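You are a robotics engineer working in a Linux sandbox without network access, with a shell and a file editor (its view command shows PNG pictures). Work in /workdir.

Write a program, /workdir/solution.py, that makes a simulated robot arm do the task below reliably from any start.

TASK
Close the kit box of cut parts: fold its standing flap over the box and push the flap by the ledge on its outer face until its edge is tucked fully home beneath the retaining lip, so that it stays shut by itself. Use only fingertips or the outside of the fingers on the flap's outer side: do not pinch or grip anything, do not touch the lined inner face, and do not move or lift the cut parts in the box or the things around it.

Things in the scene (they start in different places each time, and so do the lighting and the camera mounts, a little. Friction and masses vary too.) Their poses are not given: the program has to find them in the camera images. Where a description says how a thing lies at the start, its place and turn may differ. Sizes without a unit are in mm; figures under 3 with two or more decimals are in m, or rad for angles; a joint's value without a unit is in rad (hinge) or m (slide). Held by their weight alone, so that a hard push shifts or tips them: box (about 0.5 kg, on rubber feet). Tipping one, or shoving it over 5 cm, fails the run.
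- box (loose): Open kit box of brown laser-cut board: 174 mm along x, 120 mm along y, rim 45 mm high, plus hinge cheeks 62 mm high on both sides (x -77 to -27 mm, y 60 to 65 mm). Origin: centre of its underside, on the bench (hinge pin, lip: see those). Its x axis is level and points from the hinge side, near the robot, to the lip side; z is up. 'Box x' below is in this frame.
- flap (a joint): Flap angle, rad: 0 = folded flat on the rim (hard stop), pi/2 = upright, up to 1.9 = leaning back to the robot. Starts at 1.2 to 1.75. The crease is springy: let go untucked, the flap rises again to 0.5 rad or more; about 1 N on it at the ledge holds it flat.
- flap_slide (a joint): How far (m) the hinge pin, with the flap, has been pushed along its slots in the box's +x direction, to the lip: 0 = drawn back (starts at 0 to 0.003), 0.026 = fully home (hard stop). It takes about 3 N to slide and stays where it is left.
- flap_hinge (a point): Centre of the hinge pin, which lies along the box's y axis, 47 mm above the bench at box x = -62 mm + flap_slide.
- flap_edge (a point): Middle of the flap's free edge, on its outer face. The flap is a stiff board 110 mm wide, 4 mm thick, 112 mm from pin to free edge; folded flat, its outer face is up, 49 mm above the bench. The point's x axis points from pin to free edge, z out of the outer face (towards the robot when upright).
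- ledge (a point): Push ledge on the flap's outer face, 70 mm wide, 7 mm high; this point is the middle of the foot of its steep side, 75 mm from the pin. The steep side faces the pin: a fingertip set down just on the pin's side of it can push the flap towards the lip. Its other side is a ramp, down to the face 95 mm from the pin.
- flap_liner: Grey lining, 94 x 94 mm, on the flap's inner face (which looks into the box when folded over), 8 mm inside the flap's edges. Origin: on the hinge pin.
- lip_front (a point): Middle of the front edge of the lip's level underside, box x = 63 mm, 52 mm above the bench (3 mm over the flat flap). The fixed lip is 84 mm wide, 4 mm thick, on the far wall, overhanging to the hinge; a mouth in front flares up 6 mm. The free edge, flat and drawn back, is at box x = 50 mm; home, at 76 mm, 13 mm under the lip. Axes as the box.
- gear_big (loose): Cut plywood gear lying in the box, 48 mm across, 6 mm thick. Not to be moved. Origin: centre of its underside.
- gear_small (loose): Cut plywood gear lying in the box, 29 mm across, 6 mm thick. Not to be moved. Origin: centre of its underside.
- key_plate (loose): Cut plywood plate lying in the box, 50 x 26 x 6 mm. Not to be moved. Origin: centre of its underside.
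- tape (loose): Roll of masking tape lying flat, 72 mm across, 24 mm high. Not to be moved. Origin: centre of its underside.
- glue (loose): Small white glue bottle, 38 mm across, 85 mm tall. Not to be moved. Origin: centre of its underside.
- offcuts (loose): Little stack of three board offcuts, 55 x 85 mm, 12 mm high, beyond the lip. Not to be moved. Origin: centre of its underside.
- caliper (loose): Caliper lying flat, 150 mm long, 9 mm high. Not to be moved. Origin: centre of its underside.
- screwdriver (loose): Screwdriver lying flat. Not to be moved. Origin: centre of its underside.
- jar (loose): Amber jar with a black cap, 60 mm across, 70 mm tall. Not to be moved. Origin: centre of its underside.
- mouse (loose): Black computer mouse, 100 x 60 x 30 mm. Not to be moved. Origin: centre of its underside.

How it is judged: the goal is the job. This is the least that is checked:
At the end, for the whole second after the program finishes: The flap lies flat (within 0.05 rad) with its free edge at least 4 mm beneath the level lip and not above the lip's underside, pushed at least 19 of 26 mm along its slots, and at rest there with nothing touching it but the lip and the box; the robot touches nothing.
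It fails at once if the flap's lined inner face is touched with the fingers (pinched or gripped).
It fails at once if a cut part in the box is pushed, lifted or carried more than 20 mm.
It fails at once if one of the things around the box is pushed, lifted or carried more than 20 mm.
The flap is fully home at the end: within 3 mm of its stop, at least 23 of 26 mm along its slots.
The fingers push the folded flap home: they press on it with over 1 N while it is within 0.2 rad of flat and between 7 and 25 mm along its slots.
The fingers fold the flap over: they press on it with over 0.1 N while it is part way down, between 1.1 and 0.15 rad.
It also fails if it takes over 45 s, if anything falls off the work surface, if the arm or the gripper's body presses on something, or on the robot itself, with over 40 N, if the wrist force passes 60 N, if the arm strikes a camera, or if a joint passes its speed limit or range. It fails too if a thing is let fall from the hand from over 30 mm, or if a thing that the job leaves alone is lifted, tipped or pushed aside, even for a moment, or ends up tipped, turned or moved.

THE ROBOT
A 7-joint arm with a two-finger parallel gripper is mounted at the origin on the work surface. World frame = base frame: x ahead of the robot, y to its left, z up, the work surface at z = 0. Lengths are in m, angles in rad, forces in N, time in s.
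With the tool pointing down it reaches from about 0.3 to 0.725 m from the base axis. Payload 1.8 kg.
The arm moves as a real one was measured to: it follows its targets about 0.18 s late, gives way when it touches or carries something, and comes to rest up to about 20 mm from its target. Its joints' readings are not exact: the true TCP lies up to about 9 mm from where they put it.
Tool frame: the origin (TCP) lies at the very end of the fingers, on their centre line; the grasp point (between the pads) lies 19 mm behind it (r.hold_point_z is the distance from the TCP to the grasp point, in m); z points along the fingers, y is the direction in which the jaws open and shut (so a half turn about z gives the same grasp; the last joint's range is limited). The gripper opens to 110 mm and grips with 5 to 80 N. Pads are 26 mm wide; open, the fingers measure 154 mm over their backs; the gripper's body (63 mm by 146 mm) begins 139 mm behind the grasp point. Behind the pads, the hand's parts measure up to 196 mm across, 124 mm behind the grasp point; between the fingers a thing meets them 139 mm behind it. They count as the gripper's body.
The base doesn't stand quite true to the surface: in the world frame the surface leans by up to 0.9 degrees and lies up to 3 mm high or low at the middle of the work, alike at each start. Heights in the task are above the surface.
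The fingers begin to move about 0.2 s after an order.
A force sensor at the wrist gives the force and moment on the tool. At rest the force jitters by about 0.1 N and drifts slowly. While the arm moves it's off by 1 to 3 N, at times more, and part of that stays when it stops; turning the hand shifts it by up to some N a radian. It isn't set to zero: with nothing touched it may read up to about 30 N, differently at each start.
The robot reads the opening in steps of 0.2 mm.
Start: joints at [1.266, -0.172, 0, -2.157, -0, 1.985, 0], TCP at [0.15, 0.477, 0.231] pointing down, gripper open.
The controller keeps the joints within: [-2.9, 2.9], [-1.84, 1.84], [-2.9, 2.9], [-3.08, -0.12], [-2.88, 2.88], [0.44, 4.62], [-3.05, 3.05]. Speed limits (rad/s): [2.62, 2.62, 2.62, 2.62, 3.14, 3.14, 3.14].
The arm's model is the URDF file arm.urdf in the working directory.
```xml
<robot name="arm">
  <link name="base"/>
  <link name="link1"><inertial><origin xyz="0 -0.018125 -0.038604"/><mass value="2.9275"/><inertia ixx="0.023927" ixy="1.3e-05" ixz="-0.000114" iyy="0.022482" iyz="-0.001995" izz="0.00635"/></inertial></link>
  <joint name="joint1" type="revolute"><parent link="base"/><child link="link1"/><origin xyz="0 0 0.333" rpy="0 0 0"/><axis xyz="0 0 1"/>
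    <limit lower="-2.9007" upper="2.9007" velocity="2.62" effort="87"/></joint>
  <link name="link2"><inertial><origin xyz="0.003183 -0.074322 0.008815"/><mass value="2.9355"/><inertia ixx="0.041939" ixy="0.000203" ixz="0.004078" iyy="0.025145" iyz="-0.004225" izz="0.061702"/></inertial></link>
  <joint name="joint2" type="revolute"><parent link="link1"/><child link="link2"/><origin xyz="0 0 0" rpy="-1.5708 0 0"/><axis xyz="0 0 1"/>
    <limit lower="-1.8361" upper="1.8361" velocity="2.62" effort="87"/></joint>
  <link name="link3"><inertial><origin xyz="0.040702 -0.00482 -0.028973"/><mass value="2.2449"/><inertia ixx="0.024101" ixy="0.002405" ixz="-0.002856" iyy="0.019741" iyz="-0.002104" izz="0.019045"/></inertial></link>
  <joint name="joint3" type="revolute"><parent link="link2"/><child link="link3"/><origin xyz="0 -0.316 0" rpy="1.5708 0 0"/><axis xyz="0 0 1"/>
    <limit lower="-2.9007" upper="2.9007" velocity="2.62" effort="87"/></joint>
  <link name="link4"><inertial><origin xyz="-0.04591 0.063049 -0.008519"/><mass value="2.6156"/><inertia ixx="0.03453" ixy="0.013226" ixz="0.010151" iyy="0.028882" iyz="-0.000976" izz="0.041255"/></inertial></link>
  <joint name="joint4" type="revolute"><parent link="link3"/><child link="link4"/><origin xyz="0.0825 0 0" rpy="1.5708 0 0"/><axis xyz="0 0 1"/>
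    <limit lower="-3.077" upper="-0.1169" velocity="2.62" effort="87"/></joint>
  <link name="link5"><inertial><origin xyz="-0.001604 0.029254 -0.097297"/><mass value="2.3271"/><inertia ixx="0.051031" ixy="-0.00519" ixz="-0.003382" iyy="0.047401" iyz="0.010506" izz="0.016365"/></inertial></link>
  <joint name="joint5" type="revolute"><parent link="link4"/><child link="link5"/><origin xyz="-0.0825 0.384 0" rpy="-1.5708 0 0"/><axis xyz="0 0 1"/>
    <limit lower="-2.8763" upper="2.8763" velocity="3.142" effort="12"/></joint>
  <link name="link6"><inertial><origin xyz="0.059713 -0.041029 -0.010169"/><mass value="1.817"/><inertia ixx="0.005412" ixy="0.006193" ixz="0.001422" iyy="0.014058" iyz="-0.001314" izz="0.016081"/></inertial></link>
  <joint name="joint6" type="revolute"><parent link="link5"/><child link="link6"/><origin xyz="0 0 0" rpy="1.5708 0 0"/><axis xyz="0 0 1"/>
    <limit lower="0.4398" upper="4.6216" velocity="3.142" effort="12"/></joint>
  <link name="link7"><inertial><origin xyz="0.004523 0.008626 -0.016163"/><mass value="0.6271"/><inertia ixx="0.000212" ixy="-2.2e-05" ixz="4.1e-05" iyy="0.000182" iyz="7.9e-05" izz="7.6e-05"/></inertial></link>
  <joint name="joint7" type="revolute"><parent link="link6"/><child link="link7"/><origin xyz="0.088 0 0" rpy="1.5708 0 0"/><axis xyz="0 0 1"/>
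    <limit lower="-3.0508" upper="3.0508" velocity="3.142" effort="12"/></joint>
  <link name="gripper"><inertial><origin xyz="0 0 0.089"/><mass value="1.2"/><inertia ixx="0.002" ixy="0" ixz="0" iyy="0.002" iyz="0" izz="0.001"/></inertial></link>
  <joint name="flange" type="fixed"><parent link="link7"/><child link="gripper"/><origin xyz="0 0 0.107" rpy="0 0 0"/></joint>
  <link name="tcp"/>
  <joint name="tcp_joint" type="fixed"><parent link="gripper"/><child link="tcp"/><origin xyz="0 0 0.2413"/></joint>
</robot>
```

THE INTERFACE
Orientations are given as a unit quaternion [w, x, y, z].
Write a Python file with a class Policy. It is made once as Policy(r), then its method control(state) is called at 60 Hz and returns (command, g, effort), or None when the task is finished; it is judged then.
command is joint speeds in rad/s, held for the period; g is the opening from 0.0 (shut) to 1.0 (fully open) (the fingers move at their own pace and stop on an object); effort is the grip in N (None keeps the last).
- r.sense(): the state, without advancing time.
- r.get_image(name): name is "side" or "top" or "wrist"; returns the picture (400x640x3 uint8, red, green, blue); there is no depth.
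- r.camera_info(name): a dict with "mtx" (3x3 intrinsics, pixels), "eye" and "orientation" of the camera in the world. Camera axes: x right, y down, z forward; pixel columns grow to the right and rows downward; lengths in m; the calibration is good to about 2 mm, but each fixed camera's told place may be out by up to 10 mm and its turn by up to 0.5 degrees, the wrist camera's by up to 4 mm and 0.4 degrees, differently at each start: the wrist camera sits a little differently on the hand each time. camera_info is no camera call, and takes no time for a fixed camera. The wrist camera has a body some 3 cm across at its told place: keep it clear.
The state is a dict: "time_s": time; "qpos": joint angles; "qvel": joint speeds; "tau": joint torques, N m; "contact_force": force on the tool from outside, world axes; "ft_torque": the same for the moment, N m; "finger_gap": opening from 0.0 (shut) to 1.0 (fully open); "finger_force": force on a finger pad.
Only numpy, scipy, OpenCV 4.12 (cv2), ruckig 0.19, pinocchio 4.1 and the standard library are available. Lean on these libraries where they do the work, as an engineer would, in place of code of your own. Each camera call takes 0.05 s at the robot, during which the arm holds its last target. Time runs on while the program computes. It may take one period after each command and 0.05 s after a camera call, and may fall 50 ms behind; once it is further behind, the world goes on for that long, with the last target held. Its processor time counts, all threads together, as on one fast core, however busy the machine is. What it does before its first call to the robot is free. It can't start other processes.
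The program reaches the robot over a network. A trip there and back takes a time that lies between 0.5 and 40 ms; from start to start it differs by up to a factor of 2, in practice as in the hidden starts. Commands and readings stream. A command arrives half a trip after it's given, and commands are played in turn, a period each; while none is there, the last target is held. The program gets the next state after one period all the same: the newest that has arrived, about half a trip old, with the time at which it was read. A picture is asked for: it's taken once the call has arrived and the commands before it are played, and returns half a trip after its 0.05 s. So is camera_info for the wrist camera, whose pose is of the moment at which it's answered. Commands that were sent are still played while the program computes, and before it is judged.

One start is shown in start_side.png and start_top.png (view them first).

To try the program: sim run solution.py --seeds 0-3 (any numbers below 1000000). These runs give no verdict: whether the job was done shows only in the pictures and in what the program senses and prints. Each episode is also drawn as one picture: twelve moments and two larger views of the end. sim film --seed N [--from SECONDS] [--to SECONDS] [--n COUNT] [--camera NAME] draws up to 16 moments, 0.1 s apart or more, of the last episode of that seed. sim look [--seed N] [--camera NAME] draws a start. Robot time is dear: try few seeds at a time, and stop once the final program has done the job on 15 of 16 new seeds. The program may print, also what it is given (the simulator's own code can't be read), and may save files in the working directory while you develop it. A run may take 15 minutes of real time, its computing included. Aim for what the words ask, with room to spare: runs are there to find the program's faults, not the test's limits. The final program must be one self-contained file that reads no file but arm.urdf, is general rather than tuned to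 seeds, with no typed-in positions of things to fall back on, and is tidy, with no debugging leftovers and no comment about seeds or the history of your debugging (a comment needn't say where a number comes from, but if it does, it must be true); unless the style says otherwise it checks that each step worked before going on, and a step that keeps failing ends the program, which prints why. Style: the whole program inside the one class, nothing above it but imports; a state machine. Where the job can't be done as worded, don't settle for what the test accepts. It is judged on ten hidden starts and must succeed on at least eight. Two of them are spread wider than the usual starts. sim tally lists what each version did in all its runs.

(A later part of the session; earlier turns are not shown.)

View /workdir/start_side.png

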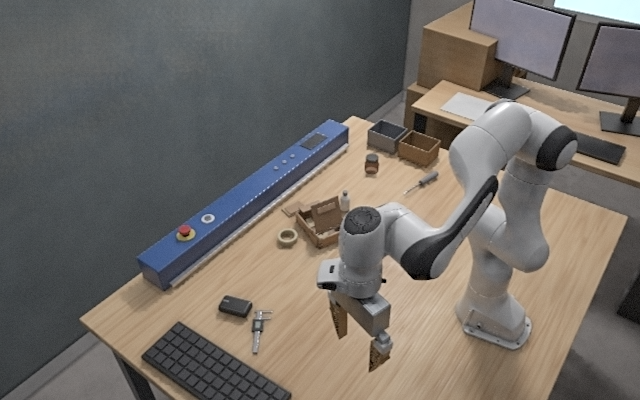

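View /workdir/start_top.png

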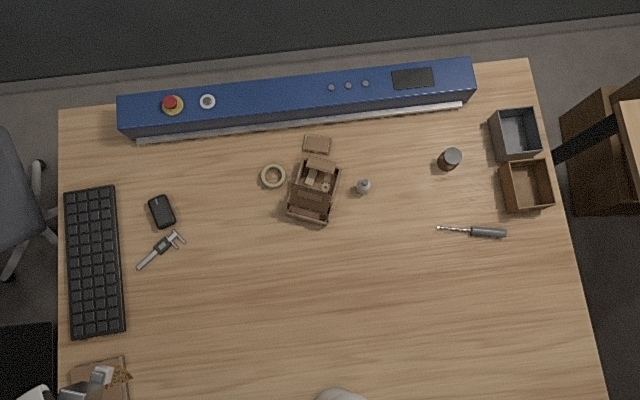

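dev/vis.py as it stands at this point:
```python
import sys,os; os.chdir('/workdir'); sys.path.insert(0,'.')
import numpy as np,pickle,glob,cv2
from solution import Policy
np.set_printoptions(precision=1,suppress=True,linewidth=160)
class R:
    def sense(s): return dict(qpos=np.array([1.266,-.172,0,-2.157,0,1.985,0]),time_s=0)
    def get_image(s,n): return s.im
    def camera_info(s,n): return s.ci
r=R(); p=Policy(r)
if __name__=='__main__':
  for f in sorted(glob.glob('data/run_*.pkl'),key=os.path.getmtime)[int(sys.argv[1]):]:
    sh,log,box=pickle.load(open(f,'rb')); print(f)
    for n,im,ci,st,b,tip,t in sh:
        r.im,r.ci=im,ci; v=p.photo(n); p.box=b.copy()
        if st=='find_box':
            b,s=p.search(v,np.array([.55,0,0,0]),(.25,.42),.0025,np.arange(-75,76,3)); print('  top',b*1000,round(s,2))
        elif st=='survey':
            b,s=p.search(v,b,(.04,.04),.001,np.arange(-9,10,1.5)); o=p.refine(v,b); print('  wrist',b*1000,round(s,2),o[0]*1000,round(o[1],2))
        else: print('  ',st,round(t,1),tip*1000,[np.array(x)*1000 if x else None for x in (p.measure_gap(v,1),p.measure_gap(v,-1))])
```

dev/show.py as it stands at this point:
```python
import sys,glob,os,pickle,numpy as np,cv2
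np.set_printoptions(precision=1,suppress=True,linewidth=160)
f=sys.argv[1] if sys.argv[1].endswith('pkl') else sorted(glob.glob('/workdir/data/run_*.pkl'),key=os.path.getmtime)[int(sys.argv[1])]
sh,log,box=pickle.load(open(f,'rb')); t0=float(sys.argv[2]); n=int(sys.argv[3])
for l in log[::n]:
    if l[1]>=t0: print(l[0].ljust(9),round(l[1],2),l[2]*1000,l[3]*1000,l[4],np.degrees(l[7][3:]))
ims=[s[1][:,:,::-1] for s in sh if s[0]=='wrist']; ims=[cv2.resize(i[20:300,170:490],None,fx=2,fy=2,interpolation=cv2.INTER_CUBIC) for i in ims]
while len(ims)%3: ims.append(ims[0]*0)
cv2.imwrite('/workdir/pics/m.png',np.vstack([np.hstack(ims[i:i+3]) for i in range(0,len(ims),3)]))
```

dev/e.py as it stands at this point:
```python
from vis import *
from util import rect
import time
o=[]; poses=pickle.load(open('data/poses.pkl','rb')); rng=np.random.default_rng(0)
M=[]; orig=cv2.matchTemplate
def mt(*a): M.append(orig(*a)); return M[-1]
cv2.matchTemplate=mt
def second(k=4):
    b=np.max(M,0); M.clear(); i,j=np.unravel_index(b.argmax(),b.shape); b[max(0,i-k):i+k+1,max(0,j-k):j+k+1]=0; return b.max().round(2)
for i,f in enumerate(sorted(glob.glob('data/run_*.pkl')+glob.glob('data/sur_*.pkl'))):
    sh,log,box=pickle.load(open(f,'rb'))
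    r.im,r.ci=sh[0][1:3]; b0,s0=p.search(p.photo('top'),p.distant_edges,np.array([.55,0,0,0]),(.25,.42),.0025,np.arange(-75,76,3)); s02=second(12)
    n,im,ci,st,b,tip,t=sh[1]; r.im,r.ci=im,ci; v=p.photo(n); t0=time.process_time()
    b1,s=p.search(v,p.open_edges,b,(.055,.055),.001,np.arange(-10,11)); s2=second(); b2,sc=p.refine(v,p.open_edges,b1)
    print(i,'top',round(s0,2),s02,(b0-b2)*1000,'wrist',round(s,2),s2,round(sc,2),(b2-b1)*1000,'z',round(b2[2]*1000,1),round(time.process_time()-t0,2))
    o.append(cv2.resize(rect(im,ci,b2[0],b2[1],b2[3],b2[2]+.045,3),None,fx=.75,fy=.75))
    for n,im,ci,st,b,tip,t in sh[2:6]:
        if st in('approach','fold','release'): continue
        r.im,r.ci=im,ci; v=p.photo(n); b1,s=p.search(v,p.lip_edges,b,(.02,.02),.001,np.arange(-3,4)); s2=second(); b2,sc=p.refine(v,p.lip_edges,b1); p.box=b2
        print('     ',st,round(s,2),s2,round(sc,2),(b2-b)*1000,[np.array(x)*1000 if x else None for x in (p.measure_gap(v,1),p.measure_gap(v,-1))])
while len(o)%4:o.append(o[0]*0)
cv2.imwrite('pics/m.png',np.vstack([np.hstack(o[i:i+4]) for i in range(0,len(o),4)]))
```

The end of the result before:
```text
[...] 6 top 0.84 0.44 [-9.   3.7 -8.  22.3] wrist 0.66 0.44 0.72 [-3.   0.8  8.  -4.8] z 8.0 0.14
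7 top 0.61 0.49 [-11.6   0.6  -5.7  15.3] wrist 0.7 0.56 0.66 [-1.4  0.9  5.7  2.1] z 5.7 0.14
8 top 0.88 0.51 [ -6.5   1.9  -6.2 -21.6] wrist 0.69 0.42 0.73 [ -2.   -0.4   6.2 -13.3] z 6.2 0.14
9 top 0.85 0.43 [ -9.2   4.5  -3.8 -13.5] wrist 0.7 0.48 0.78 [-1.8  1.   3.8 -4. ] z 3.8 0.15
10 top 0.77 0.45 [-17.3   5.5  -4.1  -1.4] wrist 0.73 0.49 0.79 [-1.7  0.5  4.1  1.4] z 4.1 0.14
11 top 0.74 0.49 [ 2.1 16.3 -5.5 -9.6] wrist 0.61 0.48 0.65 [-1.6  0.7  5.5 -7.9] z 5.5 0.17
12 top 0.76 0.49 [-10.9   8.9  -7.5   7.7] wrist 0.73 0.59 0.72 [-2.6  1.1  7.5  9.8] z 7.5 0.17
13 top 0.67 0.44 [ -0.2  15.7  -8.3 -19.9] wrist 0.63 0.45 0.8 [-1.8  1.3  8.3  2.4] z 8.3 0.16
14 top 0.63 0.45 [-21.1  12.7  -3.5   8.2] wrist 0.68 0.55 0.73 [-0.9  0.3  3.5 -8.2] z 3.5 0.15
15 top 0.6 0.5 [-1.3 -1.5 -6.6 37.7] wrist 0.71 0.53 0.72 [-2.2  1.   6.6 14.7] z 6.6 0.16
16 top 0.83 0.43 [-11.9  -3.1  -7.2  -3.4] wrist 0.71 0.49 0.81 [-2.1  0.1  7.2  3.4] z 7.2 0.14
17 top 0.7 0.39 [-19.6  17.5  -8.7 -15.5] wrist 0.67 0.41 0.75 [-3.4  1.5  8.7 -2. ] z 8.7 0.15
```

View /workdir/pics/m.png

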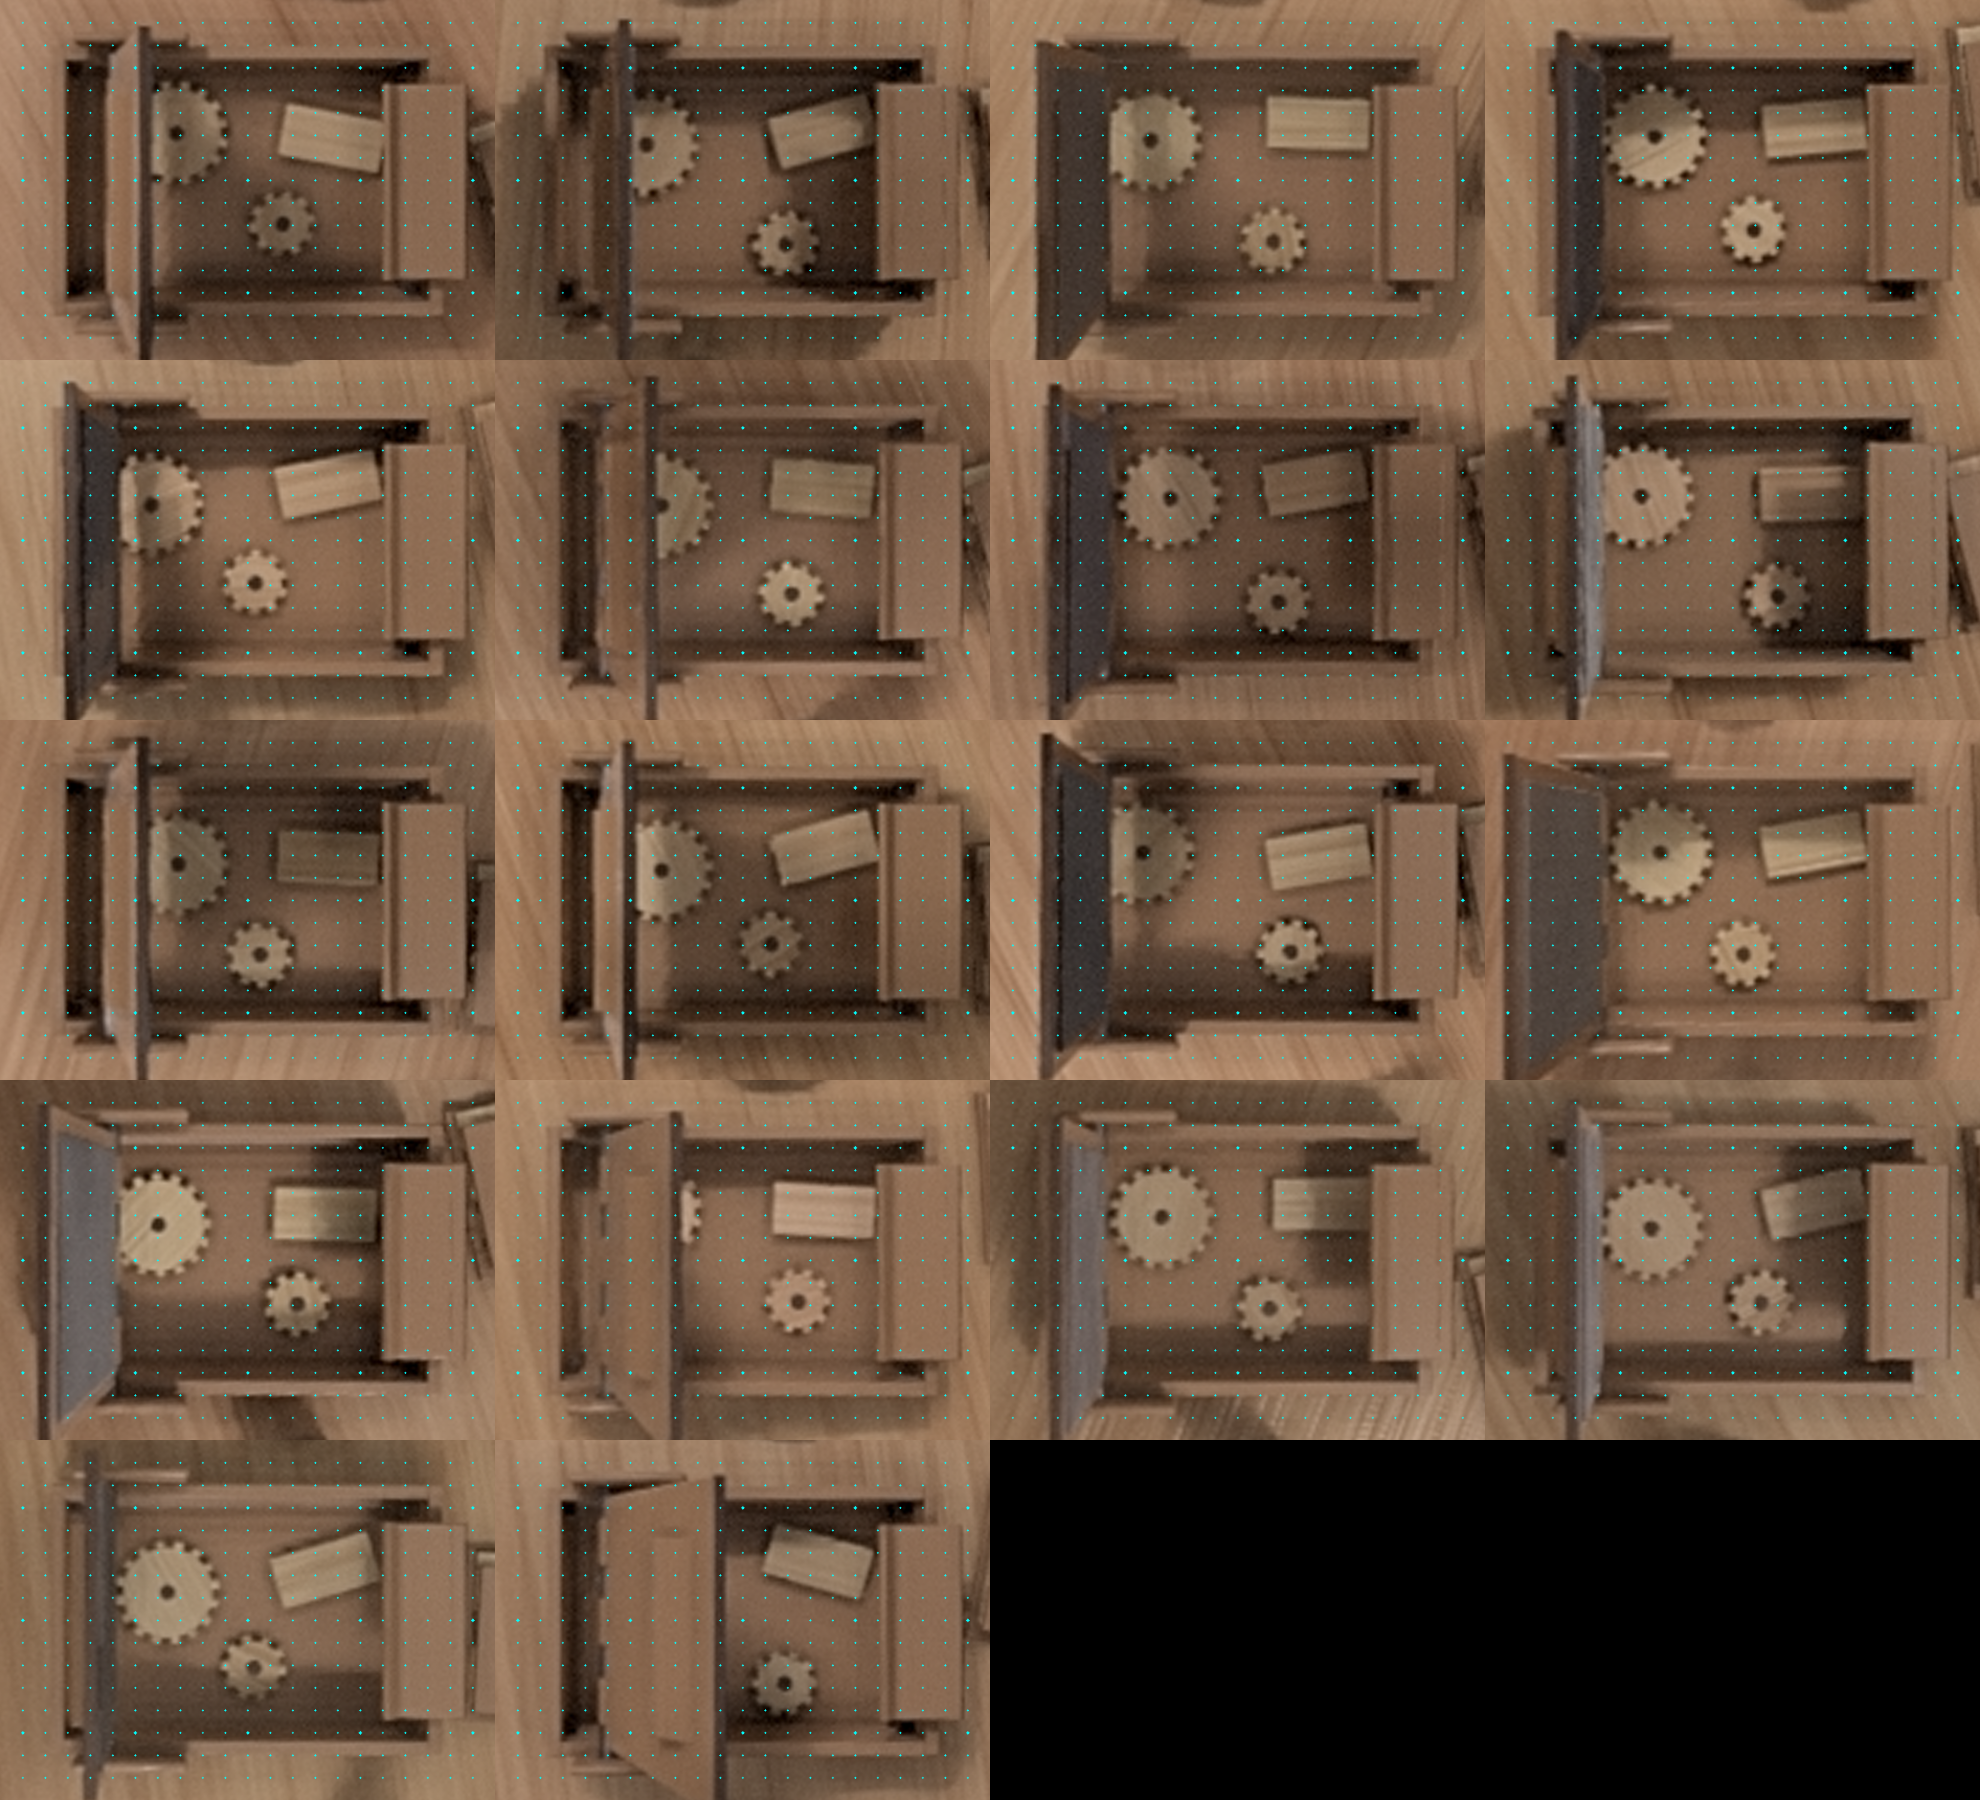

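```bash
cd /workdir; cat > dev/g.py <<'E'
from vis import *
import itertools,inspect,textwrap,solution
M=[]; orig=cv2.matchTemplate
def mt(*a): M.append(orig(*a)); return M[-1]
cv2.matchTemplate=mt
D=[]
for f in sorted(glob.glob('data/run_*.pkl')+glob.glob('data/sur_*.pkl')):
    sh,log,box=pickle.load(open(f,'rb')); r.im,r.ci=sh[0][1:3]; vt=p.photo('top'); r.im,r.ci=sh[1][1:3]; v=p.photo('wrist')
    b1,s=p.search(v,p.open_edges,sh[1][4],(.055,.055),.001,np.arange(-10,11)); b0,_=p.search(vt,p.distant_edges,np.array([.55,0,0,0]),(.25,.42),.0025,np.arange(-75,76,3)); D.append((v,b1,vt,b0))
src=textwrap.dedent(inspect.getsource(Policy.search))
def marg(S,v,E,b,reach,cell,turns,k):
    M.clear(); S(p,v,E,b,reach,cell,turns); m=np.max(M,0); i,j=np.array(m.shape)//2; t=m[i-k:i+k+1,j-k:j+k+1].max(); m[i-k:i+k+1,j-k:j+k+1]=0; return t/m.max(),t
for eps in (.03,.05,.1,.2):
    ns=dict(np=np,cv2=cv2); exec(src.replace('0.05 ** 2',f'{eps} ** 2'),ns)
    for w in (1,3,6,10):
      for name,extra in (('all',p.LIP_LINES),('back',p.LIP_LINES[2:]),('none',[])):
        E=p.sample_edges([p.FAR_WALL]*w+[p.LIP_SIDE,p.MOUTH,p.SIDE_WALL,p.RIM_OUTSIDE,p.CHEEK]+extra)
        m=np.array([marg(ns['search'],v,E,b,(.04,.04),.001,np.arange(-6,7),3)[0] for v,b,_,_ in D]); print('wrist',eps,w,name,np.sort(m)[:3].round(2).tolist(),m.mean().round(2))
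    for w in (1,3,6):
      for name,extra in (('near',[p.NEAR_WALL]),('near+cheek',[p.NEAR_WALL,p.CHEEK]),('none',[])):
        E=p.sample_edges([p.FAR_WALL]*w+[p.LIP_SIDE,p.MOUTH,p.SIDE_WALL]+extra)
        m=np.array([marg(ns['search'],v,E,b,(.2,.3),.0025,np.arange(-60,61,3),12) for _,_,v,b in D]); print('top',eps,w,name,np.sort(m[:,0])[:3].round(2).tolist(),m[:,0].mean().round(2),m[:,1].min().round(2))
E
cd dev; time python3 g.py
```

```text
wrist 0.03 1 all [1.100000023841858, 1.2200000286102295, 1.25] 1.41
wrist 0.03 1 back [1.149999976158142, 1.1699999570846558, 1.1799999475479126] 1.26
wrist 0.03 1 none [1.0299999713897705, 1.0299999713897705, 1.0499999523162842] 1.12
wrist 0.03 3 all [1.1799999475479126, 1.2599999904632568, 1.2999999523162842] 1.45
wrist 0.03 3 back [1.149999976158142, 1.2000000476837158, 1.2000000476837158] 1.29
wrist 0.03 3 none [1.059999942779541, 1.0700000524520874, 1.0700000524520874] 1.15
wrist 0.03 6 all [1.2599999904632568, 1.3300000429153442, 1.3600000143051147] 1.47
wrist 0.03 6 back [1.149999976158142, 1.2000000476837158, 1.2000000476837158] 1.32
wrist 0.03 6 none [1.0800000429153442, 1.090000033378601, 1.090000033378601] 1.17
wrist 0.03 10 all [1.3700000047683716, 1.3899999856948853, 1.409999966621399] 1.49
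wrist 0.03 10 back [1.1399999856948853, 1.2000000476837158, 1.2100000381469727] 1.34
wrist 0.03 10 none [1.090000033378601, 1.090000033378601, 1.100000023841858] 1.19
top 0.03 1 near [1.149999976158142, 1.2300000190734863, 1.2999999523162842] 1.56 0.66
top 0.03 1 near+cheek [1.149999976158142, 1.159999966621399, 1.2799999713897705] 1.55 0.64
top 0.03 1 none [1.2100000381469727, 1.2899999618530273, 1.3899999856948853] 1.5 0.78
top 0.03 3 near [1.190000057220459, 1.2599999904632568, 1.3899999856948853] 1.62 0.64
top 0.03 3 near+cheek [1.1699999570846558, 1.2300000190734863, 1.3300000429153442] 1.61 0.63
top 0.03 3 none [1.3200000524520874, 1.3200000524520874, 1.3700000047683716] 1.56 0.72
top 0.03 6 near [1.25, 1.2999999523162842, 1.440000057220459] 1.67 0.63
top 0.03 6 near+cheek [1.2400000095367432, 1.25, 1.3600000143051147] 1.65 0.64
top 0.03 6 none [1.3300000429153442, 1.399999976158142, 1.4199999570846558] 1.6 0.72
wrist 0.05 1 all [1.090000033378601, 1.2000000476837158, 1.2200000286102295] 1.41
wrist 0.05 1 back [1.1699999570846558, 1.1699999570846558, 1.1799999475479126] 1.27
wrist 0.05 1 none [1.0299999713897705, 1.0399999618530273, 1.0499999523162842] 1.13
wrist 0.05 3 all [1.1699999570846558, 1.25, 1.2599999904632568] 1.46
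wrist 0.05 3 back [1.1699999570846558, 1.2100000381469727, 1.2100000381469727] 1.31
wrist 0.05 3 none [1.0700000524520874, 1.0800000429153442, 1.0800000429153442] 1.17
wrist 0.05 6 all [1.25, 1.309999942779541, 1.3300000429153442] 1.5
wrist 0.05 6 back [1.1799999475479126, 1.2200000286102295, 1.2300000190734863] 1.35
wrist 0.05 6 none [1.100000023841858, 1.100000023841858, 1.1299999952316284] 1.2
wrist 0.05 10 all [1.3700000047683716, 1.3899999856948853, 1.4199999570846558] 1.52
wrist 0.05 10 back [1.190000057220459, 1.2300000190734863, 1.25] 1.37
wrist 0.05 10 none [1.1200000047683716, 1.1299999952316284, 1.149999976158142] 1.23
top 0.05 1 near [1.2100000381469727, 1.2200000286102295, 1.3899999856948853] 1.62 0.6
top 0.05 1 near+cheek [1.159999966621399, 1.2799999713897705, 1.3700000047683716] 1.64 0.6
top 0.05 1 none [1.2200000286102295, 1.2799999713897705, 1.3799999952316284] 1.54 0.73
top 0.05 3 near [1.2200000286102295, 1.3300000429153442, 1.4900000095367432] 1.72 0.58
top 0.05 3 near+cheek [1.2000000476837158, 1.3700000047683716, 1.4199999570846558] 1.72 0.6
top 0.05 3 none [1.340000033378601, 1.340000033378601, 1.4700000286102295] 1.63 0.68
top 0.05 6 near [1.3700000047683716, 1.440000057220459, 1.559999942779541] 1.82 0.6
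top 0.05 6 near+cheek [1.3200000524520874, 1.4600000381469727, 1.4900000095367432] 1.8 0.61
top 0.05 6 none [1.4299999475479126, 1.4299999475479126, 1.5] 1.71 0.69
wrist 0.1 1 all [1.059999942779541, 1.159999966621399, 1.1699999570846558] 1.38
wrist 0.1 1 back [1.1699999570846558, 1.1699999570846558, 1.190000057220459] 1.29
wrist 0.1 1 none [1.0499999523162842, 1.0499999523162842, 1.0499999523162842] 1.17
wrist 0.1 3 all [1.1299999952316284, 1.2200000286102295, 1.2200000286102295] 1.44
wrist 0.1 3 back [1.2000000476837158, 1.2100000381469727, 1.2200000286102295] 1.34
wrist 0.1 3 none [1.090000033378601, 1.100000023841858, 1.1100000143051147] 1.21
wrist 0.1 6 all [1.2100000381469727, 1.2999999523162842, 1.2999999523162842] 1.51
wrist 0.1 6 back [1.2400000095367432, 1.25, 1.2599999904632568] 1.39
wrist 0.1 6 none [1.149999976158142, 1.149999976158142, 1.1799999475479126] 1.25
wrist 0.1 10 all [1.309999942779541, 1.350000023841858, 1.409999966621399] 1.56
wrist 0.1 10 back [1.2699999809265137, 1.2799999713897705, 1.2899999618530273] 1.41
wrist 0.1 10 none [1.1699999570846558, 1.1799999475479126, 1.1799999475479126] 1.28
top 0.1 1 near [1.2799999713897705, 1.4900000095367432, 1.5299999713897705] 1.75 0.51
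top 0.1 1 near+cheek [1.2400000095367432, 1.4800000190734863, 1.5099999904632568] 1.76 0.52
top 0.1 1 none [1.2400000095367432, 1.2699999809265137, 1.3700000047683716] 1.61 0.6
top 0.1 3 near [1.399999976158142, 1.6699999570846558, 1.6799999475479126] 1.88 0.52
top 0.1 3 near+cheek [1.340000033378601, 1.590000033378601, 1.6699999570846558] 1.88 0.53
top 0.1 3 none [1.350000023841858, 1.409999966621399, 1.4900000095367432] 1.73 0.58
top 0.1 6 near [1.5800000429153442, 1.75, 1.75] 2.02 0.54
top 0.1 6 near+cheek [1.4800000190734863, 1.7000000476837158, 1.7899999618530273] 2.0 0.55
top 0.1 6 none [1.4900000095367432, 1.5299999713897705, 1.5700000524520874] 1.85 0.59
wrist 0.2 1 all [1.0399999618530273, 1.1299999952316284, 1.149999976158142] 1.34
wrist 0.2 1 back [1.149999976158142, 1.159999966621399, 1.190000057220459] 1.31
wrist 0.2 1 none [1.0700000524520874, 1.0700000524520874, 1.0800000429153442] 1.19
wrist 0.2 3 all [1.1100000143051147, 1.190000057220459, 1.2000000476837158] 1.4
wrist 0.2 3 back [1.2000000476837158, 1.2300000190734863, 1.2300000190734863] 1.36
wrist 0.2 3 none [1.1100000143051147, 1.1399999856948853, 1.149999976158142] 1.24
wrist 0.2 6 all [1.190000057220459, 1.2899999618530273, 1.2899999618530273] 1.48
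wrist 0.2 6 back [1.2300000190734863, 1.2400000095367432, 1.2599999904632568] 1.39
wrist 0.2 6 none [1.1299999952316284, 1.1299999952316284, 1.159999966621399] 1.27
wrist 0.2 10 all [1.2899999618530273, 1.3700000047683716, 1.399999976158142] 1.56
wrist 0.2 10 back [1.149999976158142, 1.2100000381469727, 1.25] 1.4
wrist 0.2 10 none [1.0700000524520874, 1.1100000143051147, 1.1399999856948853] 1.3
top 0.2 1 near [1.5099999904632568, 1.6100000143051147, 1.6299999952316284] 1.87 0.4
top 0.2 1 near+cheek [1.409999966621399, 1.590000033378601, 1.659999966621399] 1.9 0.4
top 0.2 1 none [1.25, 1.3200000524520874, 1.3899999856948853] 1.66 0.43
top 0.2 3 near [1.649999976158142, 1.7599999904632568, 1.7999999523162842] 2.01 0.41
top 0.2 3 near+cheek [1.5299999713897705, 1.7599999904632568, 1.7899999618530273] 2.02 0.41
top 0.2 3 none [1.399999976158142, 1.5, 1.5199999809265137] 1.82 0.44
top 0.2 6 near [1.75, 1.7599999904632568, 1.7899999618530273] 2.13 0.43
top 0.2 6 near+cheek [1.7000000476837158, 1.7899999618530273, 1.899999976158142] 2.17 0.42
top 0.2 6 none [1.5800000429153442, 1.600000023841858, 1.6200000047683716] 1.97 0.46

real	3m13.135s
user	3m13.200s
sys	0m0.402s
```

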